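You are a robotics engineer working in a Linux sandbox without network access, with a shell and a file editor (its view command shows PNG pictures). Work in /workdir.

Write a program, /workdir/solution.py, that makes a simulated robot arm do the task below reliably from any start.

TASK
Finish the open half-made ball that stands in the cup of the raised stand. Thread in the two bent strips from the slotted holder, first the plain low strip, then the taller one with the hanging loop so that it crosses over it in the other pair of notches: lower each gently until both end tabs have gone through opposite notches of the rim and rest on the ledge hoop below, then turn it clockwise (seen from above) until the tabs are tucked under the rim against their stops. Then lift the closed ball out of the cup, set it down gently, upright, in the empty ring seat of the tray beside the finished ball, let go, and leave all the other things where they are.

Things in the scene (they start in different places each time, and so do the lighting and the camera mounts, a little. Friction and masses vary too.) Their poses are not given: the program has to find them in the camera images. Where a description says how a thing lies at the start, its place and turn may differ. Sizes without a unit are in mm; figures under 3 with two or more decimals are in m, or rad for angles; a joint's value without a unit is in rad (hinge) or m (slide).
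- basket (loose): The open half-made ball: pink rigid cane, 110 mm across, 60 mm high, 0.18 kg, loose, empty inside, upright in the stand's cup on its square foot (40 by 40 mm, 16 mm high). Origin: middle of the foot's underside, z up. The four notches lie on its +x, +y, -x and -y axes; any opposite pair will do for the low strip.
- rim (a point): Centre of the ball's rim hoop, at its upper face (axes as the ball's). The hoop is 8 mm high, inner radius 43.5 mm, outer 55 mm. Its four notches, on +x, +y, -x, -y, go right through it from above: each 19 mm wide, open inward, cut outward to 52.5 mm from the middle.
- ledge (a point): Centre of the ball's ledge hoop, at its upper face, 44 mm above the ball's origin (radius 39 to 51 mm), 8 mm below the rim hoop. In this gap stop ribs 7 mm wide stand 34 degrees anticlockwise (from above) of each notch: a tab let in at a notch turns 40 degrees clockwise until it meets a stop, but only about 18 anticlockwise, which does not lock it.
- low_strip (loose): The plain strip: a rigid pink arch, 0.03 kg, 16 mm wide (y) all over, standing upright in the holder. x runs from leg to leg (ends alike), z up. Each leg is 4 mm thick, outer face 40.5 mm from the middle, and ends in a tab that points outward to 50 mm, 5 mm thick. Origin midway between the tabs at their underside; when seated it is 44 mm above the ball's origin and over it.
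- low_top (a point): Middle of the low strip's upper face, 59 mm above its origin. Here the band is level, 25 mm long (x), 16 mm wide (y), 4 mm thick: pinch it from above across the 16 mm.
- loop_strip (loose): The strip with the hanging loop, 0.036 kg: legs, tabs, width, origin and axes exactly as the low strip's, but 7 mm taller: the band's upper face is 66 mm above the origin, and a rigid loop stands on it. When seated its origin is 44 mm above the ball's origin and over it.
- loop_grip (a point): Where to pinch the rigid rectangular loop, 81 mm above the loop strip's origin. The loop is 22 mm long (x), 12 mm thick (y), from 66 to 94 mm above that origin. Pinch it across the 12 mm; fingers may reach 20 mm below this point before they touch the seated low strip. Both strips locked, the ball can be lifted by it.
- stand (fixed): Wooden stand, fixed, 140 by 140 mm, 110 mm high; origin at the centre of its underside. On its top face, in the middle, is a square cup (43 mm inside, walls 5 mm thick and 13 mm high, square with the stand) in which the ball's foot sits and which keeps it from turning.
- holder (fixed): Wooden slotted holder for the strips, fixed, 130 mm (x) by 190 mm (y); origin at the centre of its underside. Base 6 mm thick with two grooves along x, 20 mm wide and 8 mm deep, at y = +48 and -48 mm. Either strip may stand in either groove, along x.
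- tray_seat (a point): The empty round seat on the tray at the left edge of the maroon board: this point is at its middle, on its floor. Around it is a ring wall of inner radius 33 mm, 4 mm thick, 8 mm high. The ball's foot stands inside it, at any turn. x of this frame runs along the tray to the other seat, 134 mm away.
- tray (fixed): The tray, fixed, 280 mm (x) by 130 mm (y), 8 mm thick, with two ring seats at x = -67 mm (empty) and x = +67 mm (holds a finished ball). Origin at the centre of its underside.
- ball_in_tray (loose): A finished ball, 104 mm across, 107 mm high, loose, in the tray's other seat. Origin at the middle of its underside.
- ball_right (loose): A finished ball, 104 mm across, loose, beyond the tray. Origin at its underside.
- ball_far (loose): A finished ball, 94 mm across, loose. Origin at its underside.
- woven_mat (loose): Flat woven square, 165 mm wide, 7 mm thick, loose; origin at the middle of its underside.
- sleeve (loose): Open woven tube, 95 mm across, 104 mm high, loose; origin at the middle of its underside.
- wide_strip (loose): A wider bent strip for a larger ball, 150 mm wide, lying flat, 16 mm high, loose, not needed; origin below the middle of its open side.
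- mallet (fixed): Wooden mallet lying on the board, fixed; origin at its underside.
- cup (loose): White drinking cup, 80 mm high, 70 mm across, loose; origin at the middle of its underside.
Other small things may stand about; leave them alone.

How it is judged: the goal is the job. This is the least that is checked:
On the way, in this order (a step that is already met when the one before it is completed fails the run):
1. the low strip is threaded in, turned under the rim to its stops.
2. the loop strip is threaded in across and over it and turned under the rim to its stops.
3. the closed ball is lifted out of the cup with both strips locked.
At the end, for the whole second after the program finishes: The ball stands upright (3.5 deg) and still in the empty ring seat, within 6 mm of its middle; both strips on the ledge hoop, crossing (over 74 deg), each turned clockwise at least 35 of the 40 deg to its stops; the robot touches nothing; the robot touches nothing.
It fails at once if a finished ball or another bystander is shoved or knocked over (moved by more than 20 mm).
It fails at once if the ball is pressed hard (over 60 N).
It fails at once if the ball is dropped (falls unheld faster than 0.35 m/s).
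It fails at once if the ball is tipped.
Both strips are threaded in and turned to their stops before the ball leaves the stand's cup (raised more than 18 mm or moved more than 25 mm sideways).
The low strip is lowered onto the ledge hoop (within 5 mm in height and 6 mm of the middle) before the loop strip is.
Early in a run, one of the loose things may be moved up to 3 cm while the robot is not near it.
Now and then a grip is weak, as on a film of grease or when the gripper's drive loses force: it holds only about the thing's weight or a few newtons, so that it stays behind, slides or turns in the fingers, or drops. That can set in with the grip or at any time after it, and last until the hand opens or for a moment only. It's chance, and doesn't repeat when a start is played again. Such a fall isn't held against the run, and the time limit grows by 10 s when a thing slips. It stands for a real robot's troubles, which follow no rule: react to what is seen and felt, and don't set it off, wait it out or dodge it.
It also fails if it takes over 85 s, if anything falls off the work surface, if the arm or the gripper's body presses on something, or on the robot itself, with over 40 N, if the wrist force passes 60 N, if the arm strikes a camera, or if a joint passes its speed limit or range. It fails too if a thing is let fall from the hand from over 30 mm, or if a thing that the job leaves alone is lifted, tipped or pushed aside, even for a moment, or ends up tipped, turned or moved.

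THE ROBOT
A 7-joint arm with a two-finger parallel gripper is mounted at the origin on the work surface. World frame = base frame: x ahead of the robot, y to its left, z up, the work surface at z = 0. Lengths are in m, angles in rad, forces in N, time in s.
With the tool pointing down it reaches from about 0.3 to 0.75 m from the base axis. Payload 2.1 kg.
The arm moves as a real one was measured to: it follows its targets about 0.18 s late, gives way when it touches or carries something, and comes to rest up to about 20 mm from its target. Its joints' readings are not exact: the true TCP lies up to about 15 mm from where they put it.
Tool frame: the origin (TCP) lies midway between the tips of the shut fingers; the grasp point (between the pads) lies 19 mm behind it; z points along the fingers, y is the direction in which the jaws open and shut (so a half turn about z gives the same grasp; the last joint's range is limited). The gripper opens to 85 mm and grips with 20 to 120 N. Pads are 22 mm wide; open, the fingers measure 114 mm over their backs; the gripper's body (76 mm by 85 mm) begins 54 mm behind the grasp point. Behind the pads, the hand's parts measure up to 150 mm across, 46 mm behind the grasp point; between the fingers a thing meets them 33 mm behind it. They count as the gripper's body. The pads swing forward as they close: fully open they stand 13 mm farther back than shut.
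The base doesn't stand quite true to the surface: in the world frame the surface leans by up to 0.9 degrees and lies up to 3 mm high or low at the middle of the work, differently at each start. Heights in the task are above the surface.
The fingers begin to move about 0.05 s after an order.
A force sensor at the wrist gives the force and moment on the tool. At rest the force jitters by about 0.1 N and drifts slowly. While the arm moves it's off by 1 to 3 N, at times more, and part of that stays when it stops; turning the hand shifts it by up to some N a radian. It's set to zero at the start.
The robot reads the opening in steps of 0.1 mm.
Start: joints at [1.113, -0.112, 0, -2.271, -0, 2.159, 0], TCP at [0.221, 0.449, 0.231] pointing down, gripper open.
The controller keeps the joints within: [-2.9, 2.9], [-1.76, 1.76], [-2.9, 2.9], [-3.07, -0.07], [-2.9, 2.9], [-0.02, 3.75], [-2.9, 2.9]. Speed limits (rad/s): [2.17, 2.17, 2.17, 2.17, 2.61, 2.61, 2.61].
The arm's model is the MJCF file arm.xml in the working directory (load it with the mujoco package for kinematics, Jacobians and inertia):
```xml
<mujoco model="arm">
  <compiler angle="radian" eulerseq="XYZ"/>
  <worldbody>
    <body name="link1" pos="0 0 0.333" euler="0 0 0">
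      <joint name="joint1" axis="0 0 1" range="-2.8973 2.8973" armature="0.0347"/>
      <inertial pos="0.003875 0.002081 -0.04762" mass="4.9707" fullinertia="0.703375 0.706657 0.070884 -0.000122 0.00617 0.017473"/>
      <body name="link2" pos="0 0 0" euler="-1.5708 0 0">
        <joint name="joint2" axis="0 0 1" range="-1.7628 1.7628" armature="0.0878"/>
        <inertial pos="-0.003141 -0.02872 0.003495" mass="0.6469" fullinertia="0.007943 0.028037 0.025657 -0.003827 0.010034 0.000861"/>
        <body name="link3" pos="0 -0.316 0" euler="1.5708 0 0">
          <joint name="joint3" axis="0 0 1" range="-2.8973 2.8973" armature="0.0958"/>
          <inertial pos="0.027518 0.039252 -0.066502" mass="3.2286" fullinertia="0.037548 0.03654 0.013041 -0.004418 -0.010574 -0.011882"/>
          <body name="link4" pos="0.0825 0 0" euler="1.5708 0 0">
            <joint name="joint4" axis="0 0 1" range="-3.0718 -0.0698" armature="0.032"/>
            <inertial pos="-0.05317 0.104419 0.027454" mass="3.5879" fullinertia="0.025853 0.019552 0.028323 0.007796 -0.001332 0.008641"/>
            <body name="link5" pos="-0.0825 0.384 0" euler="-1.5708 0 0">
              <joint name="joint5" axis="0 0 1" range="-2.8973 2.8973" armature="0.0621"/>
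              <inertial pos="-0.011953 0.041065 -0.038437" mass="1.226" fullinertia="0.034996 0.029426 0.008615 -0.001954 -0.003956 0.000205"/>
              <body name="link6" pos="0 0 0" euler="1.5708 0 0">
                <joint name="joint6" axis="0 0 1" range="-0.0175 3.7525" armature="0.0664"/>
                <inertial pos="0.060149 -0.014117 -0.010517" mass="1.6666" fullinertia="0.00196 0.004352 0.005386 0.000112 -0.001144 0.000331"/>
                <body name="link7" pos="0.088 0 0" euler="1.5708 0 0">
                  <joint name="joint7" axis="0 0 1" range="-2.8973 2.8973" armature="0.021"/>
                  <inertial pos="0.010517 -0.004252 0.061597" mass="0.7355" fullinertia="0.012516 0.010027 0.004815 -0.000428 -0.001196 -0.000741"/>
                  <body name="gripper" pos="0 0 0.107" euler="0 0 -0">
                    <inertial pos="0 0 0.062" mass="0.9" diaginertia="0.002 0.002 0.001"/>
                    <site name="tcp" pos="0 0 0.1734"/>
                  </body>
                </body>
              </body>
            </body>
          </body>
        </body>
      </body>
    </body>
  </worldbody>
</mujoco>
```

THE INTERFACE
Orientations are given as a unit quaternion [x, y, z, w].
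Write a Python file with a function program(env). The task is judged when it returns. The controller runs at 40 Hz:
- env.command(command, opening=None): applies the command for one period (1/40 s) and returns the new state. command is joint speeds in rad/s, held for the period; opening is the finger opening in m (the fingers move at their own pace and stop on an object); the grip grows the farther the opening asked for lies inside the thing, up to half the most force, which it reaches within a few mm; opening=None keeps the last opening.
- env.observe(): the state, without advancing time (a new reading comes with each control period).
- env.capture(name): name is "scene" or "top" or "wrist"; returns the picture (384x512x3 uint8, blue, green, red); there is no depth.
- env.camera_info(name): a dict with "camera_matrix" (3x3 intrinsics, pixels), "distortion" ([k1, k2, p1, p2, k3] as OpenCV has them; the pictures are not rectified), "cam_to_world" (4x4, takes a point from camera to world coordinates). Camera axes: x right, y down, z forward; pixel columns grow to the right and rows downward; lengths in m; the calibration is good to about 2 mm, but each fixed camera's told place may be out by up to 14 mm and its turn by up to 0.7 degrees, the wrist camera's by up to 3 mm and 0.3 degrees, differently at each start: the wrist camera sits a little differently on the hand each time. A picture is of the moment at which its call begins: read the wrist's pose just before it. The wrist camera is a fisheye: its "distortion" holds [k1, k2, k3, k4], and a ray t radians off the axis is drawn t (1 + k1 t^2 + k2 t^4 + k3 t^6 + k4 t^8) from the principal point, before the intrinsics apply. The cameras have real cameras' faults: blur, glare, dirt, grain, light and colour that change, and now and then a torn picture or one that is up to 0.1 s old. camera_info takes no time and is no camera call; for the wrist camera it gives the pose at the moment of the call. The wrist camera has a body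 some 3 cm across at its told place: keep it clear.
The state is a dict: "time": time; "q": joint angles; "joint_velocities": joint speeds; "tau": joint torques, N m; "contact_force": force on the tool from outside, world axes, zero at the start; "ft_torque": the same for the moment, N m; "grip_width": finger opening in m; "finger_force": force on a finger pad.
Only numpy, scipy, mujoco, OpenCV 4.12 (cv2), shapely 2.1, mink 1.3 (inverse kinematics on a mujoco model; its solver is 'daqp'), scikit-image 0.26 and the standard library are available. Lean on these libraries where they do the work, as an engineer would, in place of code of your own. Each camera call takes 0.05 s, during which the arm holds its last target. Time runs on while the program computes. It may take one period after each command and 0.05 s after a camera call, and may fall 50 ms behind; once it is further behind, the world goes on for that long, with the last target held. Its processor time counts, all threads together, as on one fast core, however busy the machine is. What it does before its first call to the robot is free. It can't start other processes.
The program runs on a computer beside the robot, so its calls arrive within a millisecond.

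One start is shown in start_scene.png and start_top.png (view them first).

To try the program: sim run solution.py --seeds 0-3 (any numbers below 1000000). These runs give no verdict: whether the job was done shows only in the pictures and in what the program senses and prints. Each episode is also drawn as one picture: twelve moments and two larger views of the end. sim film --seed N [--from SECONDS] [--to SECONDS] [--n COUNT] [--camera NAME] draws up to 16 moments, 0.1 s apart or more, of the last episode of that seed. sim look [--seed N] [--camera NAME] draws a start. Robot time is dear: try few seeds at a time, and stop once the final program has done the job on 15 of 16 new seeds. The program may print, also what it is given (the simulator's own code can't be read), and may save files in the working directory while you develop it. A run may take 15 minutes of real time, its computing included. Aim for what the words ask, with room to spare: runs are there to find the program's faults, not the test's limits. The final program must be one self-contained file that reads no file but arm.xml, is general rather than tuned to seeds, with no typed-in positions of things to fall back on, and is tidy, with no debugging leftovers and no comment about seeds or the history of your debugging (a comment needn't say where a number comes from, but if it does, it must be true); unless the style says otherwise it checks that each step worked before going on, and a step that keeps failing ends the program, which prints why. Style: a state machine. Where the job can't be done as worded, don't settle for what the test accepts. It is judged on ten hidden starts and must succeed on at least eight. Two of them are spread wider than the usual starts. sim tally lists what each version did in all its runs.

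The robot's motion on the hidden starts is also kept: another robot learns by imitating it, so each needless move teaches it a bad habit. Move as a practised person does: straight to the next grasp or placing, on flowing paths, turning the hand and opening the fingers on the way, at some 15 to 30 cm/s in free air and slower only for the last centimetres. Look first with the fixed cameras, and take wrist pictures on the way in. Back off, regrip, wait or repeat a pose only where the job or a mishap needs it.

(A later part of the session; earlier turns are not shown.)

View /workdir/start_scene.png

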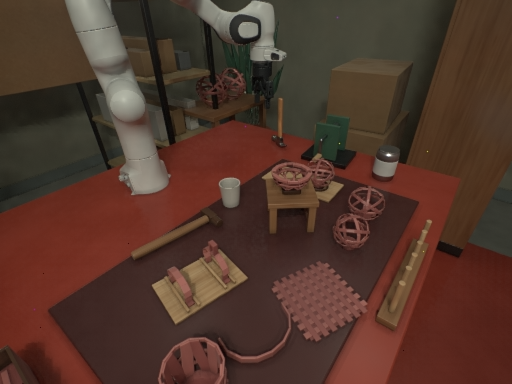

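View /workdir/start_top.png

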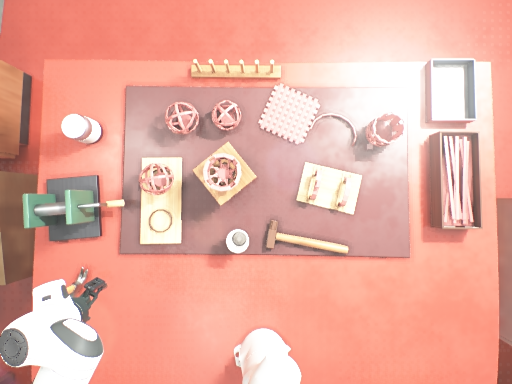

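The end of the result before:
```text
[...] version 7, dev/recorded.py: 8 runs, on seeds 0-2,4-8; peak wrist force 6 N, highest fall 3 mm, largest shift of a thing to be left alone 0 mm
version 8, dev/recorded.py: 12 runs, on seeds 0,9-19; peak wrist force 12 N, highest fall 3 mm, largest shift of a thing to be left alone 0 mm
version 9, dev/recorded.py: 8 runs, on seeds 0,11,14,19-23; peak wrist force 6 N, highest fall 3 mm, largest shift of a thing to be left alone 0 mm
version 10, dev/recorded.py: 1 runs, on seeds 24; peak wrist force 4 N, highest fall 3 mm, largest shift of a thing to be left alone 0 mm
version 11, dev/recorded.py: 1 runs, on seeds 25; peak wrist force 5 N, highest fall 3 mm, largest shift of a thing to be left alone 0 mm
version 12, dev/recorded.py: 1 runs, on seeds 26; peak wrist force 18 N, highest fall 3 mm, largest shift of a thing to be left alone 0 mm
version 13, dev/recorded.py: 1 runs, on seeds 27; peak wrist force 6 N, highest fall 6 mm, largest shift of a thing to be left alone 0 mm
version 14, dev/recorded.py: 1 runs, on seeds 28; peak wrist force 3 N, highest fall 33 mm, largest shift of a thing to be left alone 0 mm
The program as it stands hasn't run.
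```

```bash
cd /workdir && cat -n solution.py | sed -n '820,1003p'
```

```bash
cd /workdir && python dev/show.py 27 f 17 26 | grep -v "look  "; echo; python dev/show.py 25 f 10 20 | grep look_at_grip
```

```text
   820	        across_time = self.stroke_time(np.linalg.norm(step[:3]), step[5])
   821	
   822	        def share(clear, whole):
   823	            u = np.linspace(0, 1, 41)
   824	            return np.interp(clear, [whole * ease(k) for k in u], u) if clear > 0 and whole > 0 else 0.0
   825	
   826	        wait = share(clear_up, up) * up_time
   827	        drop = max(wait + across_time - (1 - share(clear_down, down)) * down_time, up_time - 0.2 if up else 0.0)
   828	        lift = from_coords(arm.goal())[:3, 2] * up
   829	        sink = goal[:3, 2] * down
   830	        arm.stroke(np.r_[lift, 0, 0, 0], up_time)
   831	        arm.stroke(np.r_[-sink, 0, 0, 0], down_time, drop)
   832	        arm.stroke(arm.step_to(goal), across_time, wait)
   833	
   834	    def watch(self, look, aim, until, pause=0.125):
   835	        """Take pictures and steer to `aim()` until the planned motion is `until` seconds from its end."""
   836	        arm = self.arm
   837	        end = arm.time + arm.time_left() - until
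   838	        while True:
   839	            next_picture = arm.time + 0.075 + pause
   840	            look(self.wrist_view())
   841	            arm.steer(aim())
   842	            arm.run(min(next_picture, end) - arm.time)
   843	            if arm.time >= end - 0.04:
   844	                return
   845	
   846	    def close_in(self, look, aim, ready, missing, pause=0.125):
   847	        """Watch the way in, and go on looking for a moment if `ready()` is not yet true at its end."""
   848	        arm = self.arm
   849	        self.watch(look, aim, 0.3, pause)
   850	        end = arm.time + 1.5
   851	        while not ready() or np.linalg.norm((arm.goal() - arm.coords())[:2]) > 0.012:
   852	            if arm.time > end:
   853	                raise missing
   854	            self.watch(look, aim, np.inf)
   855	
   856	    def lower(self, depth, speed, force):
   857	        """Go down at most `depth`, slowly, and stop at the first touch. Tells whether there was one."""
   858	        arm = self.arm
   859	        # Slowing down from a quick stroke disturbs the sensor for a while.
   860	        quick = np.linalg.norm(arm.speed_at(arm.hand()[:3, 3])) > 0.08
   861	        calm = arm.time + quick * (arm.time_left() + 0.25)
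   862	        arm.glide(arm.step_to(from_coords(arm.goal()) @ raised(-depth)), depth / speed)
   863	        while arm.time_left() > 0:
   864	            arm.step()
   865	            if arm.felt(2)[2] - np.median([f[2] for f in arm.forces]) > force + 3.0 * (arm.time < calm):
   866	                arm.halt()
   867	                return True
   868	        return False
   869	
   870	    def open_fingers(self):
   871	        self.if_lost = None
   872	        self.arm.opening, self.arm.payload = OPENING, 0.0
   873	        self.arm.run(0.15)
   874	
   875	    def facing(self, T):
   876	        """A strip's pose, or the same strip turned end for end, whichever suits the wrist."""
   877	        bearing, yaw = np.arctan2(T[1, 3], T[0, 3]), self.arm.goal()[5]
   878	
   879	        def cost(U):
   880	            new = yaw + wrap(yaw_of(U) - yaw)
   881	            return abs(new - yaw) + 100 * (abs(bearing - new) > WRIST_RANGE + 0.2)
   882	        return min((T, T @ turned(np.pi)), key=cost)
   883	
   884	    def stand_clearance(self):
   885	        """How far to go straight up or down at the holder so as to keep clear of the stand."""
   886	        gap = np.linalg.norm((self.holder.pose @ self.slot.pose - self.ball.pose)[:2, 3])
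   887	        return np.interp(gap, [0.16, 0.28], [0.11, 0.025])
   888	
   889	    def ball_top(self):
   890	        """Height of the ball's highest point above its ledge."""
   891	        return self.low.top if self.locked else RIM_HEIGHT
   892	
   893	    def over_notch(self, height):
   894	        return self.ball.pose @ turned(self.notch) @ raised(height) @ inv(self.grip.pose)
   895	
   896	    def choose_notch(self):
   897	        """The notch, as a yaw in the ball's frame, that needs the least turning of the hand in all."""
   898	        ball, holder = yaw_of(self.ball.pose), yaw_of(self.holder.pose)
   899	        bearing = np.arctan2(self.ball.pose[1, 3], self.ball.pose[0, 3])
   900	
   901	        def cost(notch, and_back):
   902	            yaw = holder + wrap(ball + notch - holder)
   903	            in_range = abs(bearing - yaw + LOCK_TURN / 2) < WRIST_RANGE - LOCK_TURN / 2
   904	            return abs(yaw - holder) + and_back * abs(yaw - LOCK_TURN - holder) + 100 * (not in_range)
   905	
   906	        def crossing(notch):
   907	            return min((notch + np.pi / 2, notch - np.pi / 2), key=lambda a: cost(a, False))
   908	
   909	        if self.locked:
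   910	            return crossing(self.locked[0][1] + LOCK_TURN)
   911	        return min(np.arange(4) * np.pi / 2, key=lambda a: cost(a, True) + cost(crossing(a), False))
   912	
   913	    # ---- states of the job
   914	
   915	    def survey(self):
   916	        """Find the tray, stand and holder from above, and tell the strips apart from the side."""
   917	        top = self.fixed_view("top")
   918	        tray, tray_score = self.plans["tray"].find(top)
   919	        taken = [apply(tray, np.array([x, 0, 0])) for x in np.linspace(0, SEAT_PITCH, 3)]
   920	        stand, stand_score = self.plans["ball"].find(top, taken)
   921	        holder, holder_score = self.plans["holder"].find(top, taken + [stand[:3, 3]])
   922	        if min(tray_score, stand_score, holder_score) < 0.25:
   923	            raise Mishap("the top camera does not show the tray, stand and holder", self.survey)
   924	        self.layout = {"tray": tray @ raised(TRAY_FLOOR), "ball": stand @ raised(STAND_HEIGHT + LEDGE_HEIGHT),
   925	                       "holder": holder}
   926	        self.holder, self.ball = (Track(self.layout[name] @ raised(READING_LIFT)) for name in ("holder", "ball"))
   927	
   928	        scene = self.fixed_view("scene")
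   929	        edges = scene.visible(HOLDER, holder)
   930	        seen, _ = scene.search(edges, [holder @ turned(a) for a in span(3 * DEG, 3 * DEG)],
   931	                               grid(*[span(0.051, 0.003)] * 2, [0]), most=50)
   932	        seen, _ = scene.fit(edges, seen, self.FREE)
   933	        self.weigh_grooves(scene, seen, [(HOLDER, seen)])
   934	        return self.fetch
   935	
   936	    def fetch(self):
   937	        """Bring the open fingers round the strip on the holder."""
   938	        arm, strip = self.arm, self.strip
   939	        self.slot = Track(strip.home)
   940	        self.holder.fits.clear()
   941	
   942	        def above(height):
   943	            return lambda: self.holder.pose @ self.slot.pose @ raised(height)
   944	
   945	        def look(view):
   946	            if len(self.pad_offsets) < 5 and abs(arm.state["grip_width"] - OPENING) < MM:
   947	                self.look_at_pads(view)
   948	            self.look_at_holder(view)
   949	
   950	        hover = above(strip.top + 0.03)
   951	        arm.opening = OPENING
   952	        far = np.linalg.norm(arm.step_to(hover())[:2]) > 0.08
   953	        self.hop(hover(), far * (self.ball.pose[2, 3] + self.ball_top() + 0.03), far * 0.018 * bool(self.locked),
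   954	                 far * (self.stand_clearance() - 0.04))
   955	        arm.run(0.4)
   956	        self.close_in(look, hover, lambda: len(self.slot.fits) >= 2,
   957	                      Mishap(f"the {strip.name} is not seen in its place", self.find_strip), 0.2)
   958	        arm.rise(strip.tips - strip.top - 0.03, 0.75)
   959	        self.watch(look, above(strip.tips), 0.35)
   960	        arm.run(arm.time_left() - 0.1)
   961	        self.standing, self.after_grasp = self.holder.pose @ self.slot.pose, self.carry
   962	        return self.grasp
   963	
   964	    def grasp(self):
   965	        """Close the fingers on the strip and check the grip."""
   966	        arm, strip = self.arm, self.strip
   967	        arm.opening = strip.width - 0.008
   968	        end = arm.time + 0.6
   969	        while arm.time < end and self.grip_is_weak():
   970	            arm.step()
   971	        arm.run(0.05)
   972	        # The pads centre the strip and square it with themselves; they leave its pitch as it was.
   973	        self.grasped = from_coords(to_coords(inv(arm.hand()) @ self.standing) * [1, 0, 1, 0, 1, 0])
   974	        self.grip, self.shifted = Track(self.grasped), 0
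   975	        if abs(arm.state["grip_width"] - strip.width + 0.001) > 0.003:
   976	            raise Mishap(f"the fingers missed the {strip.name}", self.after_loss)
   977	        if self.grip_is_weak():
   978	            self.open_fingers()
   979	            raise Mishap(f"the grip on the {strip.name} is weak", self.grasp)
   980	        self.if_lost = self.after_loss
   981	        return self.after_grasp
   982	
   983	    def carry(self):
   984	        """Take the strip over the ball and line it up with the notches."""
   985	        arm = self.arm
   986	        if not self.ball.leans:
   987	            self.ball = self.guess("ball", "holder", self.holder)
   988	        self.ball.fits.clear()
   989	        self.notch = self.choose_notch()
   990	        start = arm.goal()
   991	
   992	        def aim():
   993	            return self.over_notch(HOVER)
   994	
   995	        def look(view):
   996	            self.look_at_grip(view)
   997	            come, left = (np.linalg.norm((arm.coords() - x)[:2]) for x in (start, arm.goal()))
   998	            if self.shifted >= 2 and come < left - 0.05:
   999	                raise Mishap(f"the {self.strip.name} has shifted in the fingers", self.put_back)
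  1000	            self.look_at_ball(view)
  1001	
  1002	        if np.linalg.norm(arm.step_to(aim())[:2]) > 0.05:
  1003	            self.hop(aim(), self.over_notch(max(self.ball_top() + 0.015, HOVER + 0.01))[2, 3],
```

```text
19.42 follow         n=170 m=0.83 [562.91  11.43 172.21  -0.5   -1.13 -47.12] hand [563.  12. 248.]
20.49 follow         n=152 m=0.80 [533.67 270.03  27.96  -0.04  -2.13 -15.81] hand [547. 119. 286.]
20.69 follow         n=187 m=0.81 [533.91 271.21  29.52   0.89  -2.5  -15.9 ] hand [540. 172. 287.]
20.89 follow         n=133 m=0.85 [533.93 272.44  26.71   0.68  -2.85 -16.02] hand [534. 227. 288.]
21.09 follow         n= 67 m=0.98 [533.91 283.    26.45  -0.15  -1.83 -15.94] hand [531. 267. 286.]
21.29 follow         n= 65 m=0.78 [535.4  277.11  28.78  -0.21  -1.77 -15.63] hand [532. 274. 250.]
23.77 follow         n= 80 m=0.96 [532.79 271.95  27.7   -0.    -1.89 -15.76] hand [531. 278. 207.]
23.77 follow         n=216 m=0.76 [533.67 276.19  72.04   0.59  -1.97 -46.7 ] hand [531. 278. 207.]

14.57 look_at_grip   n= 97 m=0.50 [ -0.87   0.09 -69.88  -0.04  -0.05   0.05] hand [ 502. -307.  110.]
14.78 look_at_grip   n= 96 m=0.55 [ -0.93   0.07 -69.6   -0.01  -0.08   0.02] hand [ 501. -305.  156.]
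14.97 look_at_grip   n= 97 m=0.49 [ -1.07   0.06 -69.48  -0.04  -0.04   0.01] hand [ 504. -285.  209.]
15.18 look_at_grip   n= 97 m=0.50 [ -1.02   0.03 -69.42  -0.16  -0.01   0.12] hand [ 509. -238.  261.]
15.38 look_at_grip   n= 97 m=0.48 [ -1.14   0.03 -69.16  -0.11   0.05   0.13] hand [ 513. -180.  304.]
15.57 look_at_grip   n= 96 m=0.55 [ -1.05  -0.01 -69.17  -0.2    0.13   0.19] hand [ 517. -124.  316.]
15.78 look_at_grip   n= 96 m=0.50 [ -1.76   0.03 -69.27  -0.22   0.08   0.19] hand [522. -69. 315.]
15.97 look_at_grip   n= 96 m=0.47 [ -1.44  -0.08 -69.44  -0.23  -0.03   0.19] hand [526. -17. 313.]
16.18 look_at_grip   n= 96 m=0.52 [ -0.91   0.02 -69.4   -0.19   0.01   0.16] hand [529.  21. 314.]
16.38 look_at_grip   n= 96 m=0.56 [ -1.22   0.04 -69.36  -0.16   0.07   0.13] hand [529.  32. 306.]
16.52 look_at_grip   n= 96 m=0.61 [ -1.05   0.02 -69.32  -0.19   0.02   0.16] hand [533.  32. 292.]
16.68 look_at_grip   n= 96 m=0.63 [ -0.93  -0.29 -69.46  -0.37   0.03   0.23] hand [532.  31. 282.]
16.82 look_at_grip   n= 96 m=0.51 [ -2.35   0.01 -69.57  -0.28   0.07   0.24] hand [532.  31. 278.]
16.82 look_at_grip   n= 91 m=0.54 [  0.49  -0.34 -73.57  -0.4   -0.68   0.33] hand [532.  31. 278.]
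16.98 look_at_grip   n= 96 m=0.47 [ -2.31   0.03 -69.56  -0.3    0.     0.25] hand [531.  31. 273.]
16.98 look_at_grip   n= 91 m=0.53 [  0.22  -0.25 -72.7   -0.4   -0.86   0.32] hand [531.  31. 273.]
17.80 look_at_grip   n= 96 m=0.52 [ -0.4    0.01 -69.68  -0.16  -0.03   0.13] hand [531.  30. 269.]
17.80 look_at_grip   n= 91 m=0.49 [  0.27  -0.15 -71.73  -0.23  -1.1    0.2 ] hand [531.  30. 269.]
18.00 look_at_grip   n= 96 m=0.49 [ -2.38   0.01 -69.54  -0.3    0.03   0.25] hand [531.  31. 280.]
18.00 look_at_grip   n= 91 m=0.55 [  0.45  -0.23 -73.11  -0.39  -0.8    0.32] hand [531.  31. 280.]
18.15 look_at_grip   n= 96 m=0.52 [ -2.28   0.   -69.68  -0.29  -0.01   0.23] hand [531.  31. 282.]
18.15 look_at_grip   n= 91 m=0.55 [  0.29  -0.26 -72.92  -0.42  -0.85   0.32] hand [531.  31. 282.]
18.30 look_at_grip   n= 96 m=0.46 [ -2.4    0.01 -69.53  -0.33   0.04   0.26] hand [531.  32. 282.]
18.30 look_at_grip   n= 91 m=0.49 [  0.33  -0.28 -72.9   -0.44  -0.86   0.32] hand [531.  32. 282.]
18.45 look_at_grip   n= 96 m=0.51 [ -2.26  -0.02 -69.66  -0.32  -0.01   0.24] hand [531.  32. 282.]
18.45 look_at_grip   n= 91 m=0.51 [  0.38  -0.27 -72.93  -0.42  -0.99   0.29] hand [531.  32. 282.]
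18.60 look_at_grip   n= 96 m=0.51 [ -2.32  -0.01 -69.59  -0.3    0.02   0.23] hand [530.  31. 279.]
18.60 look_at_grip   n= 91 m=0.54 [  0.35  -0.3  -72.84  -0.42  -0.95   0.3 ] hand [530.  31. 279.]
18.75 look_at_grip   n= 96 m=0.51 [ -2.33   0.02 -69.62  -0.34   0.02   0.26] hand [531.  31. 274.]
18.75 look_at_grip   n= 91 m=0.54 [  0.18  -0.24 -72.64  -0.42  -0.87   0.32] hand [531.  31. 274.]
```

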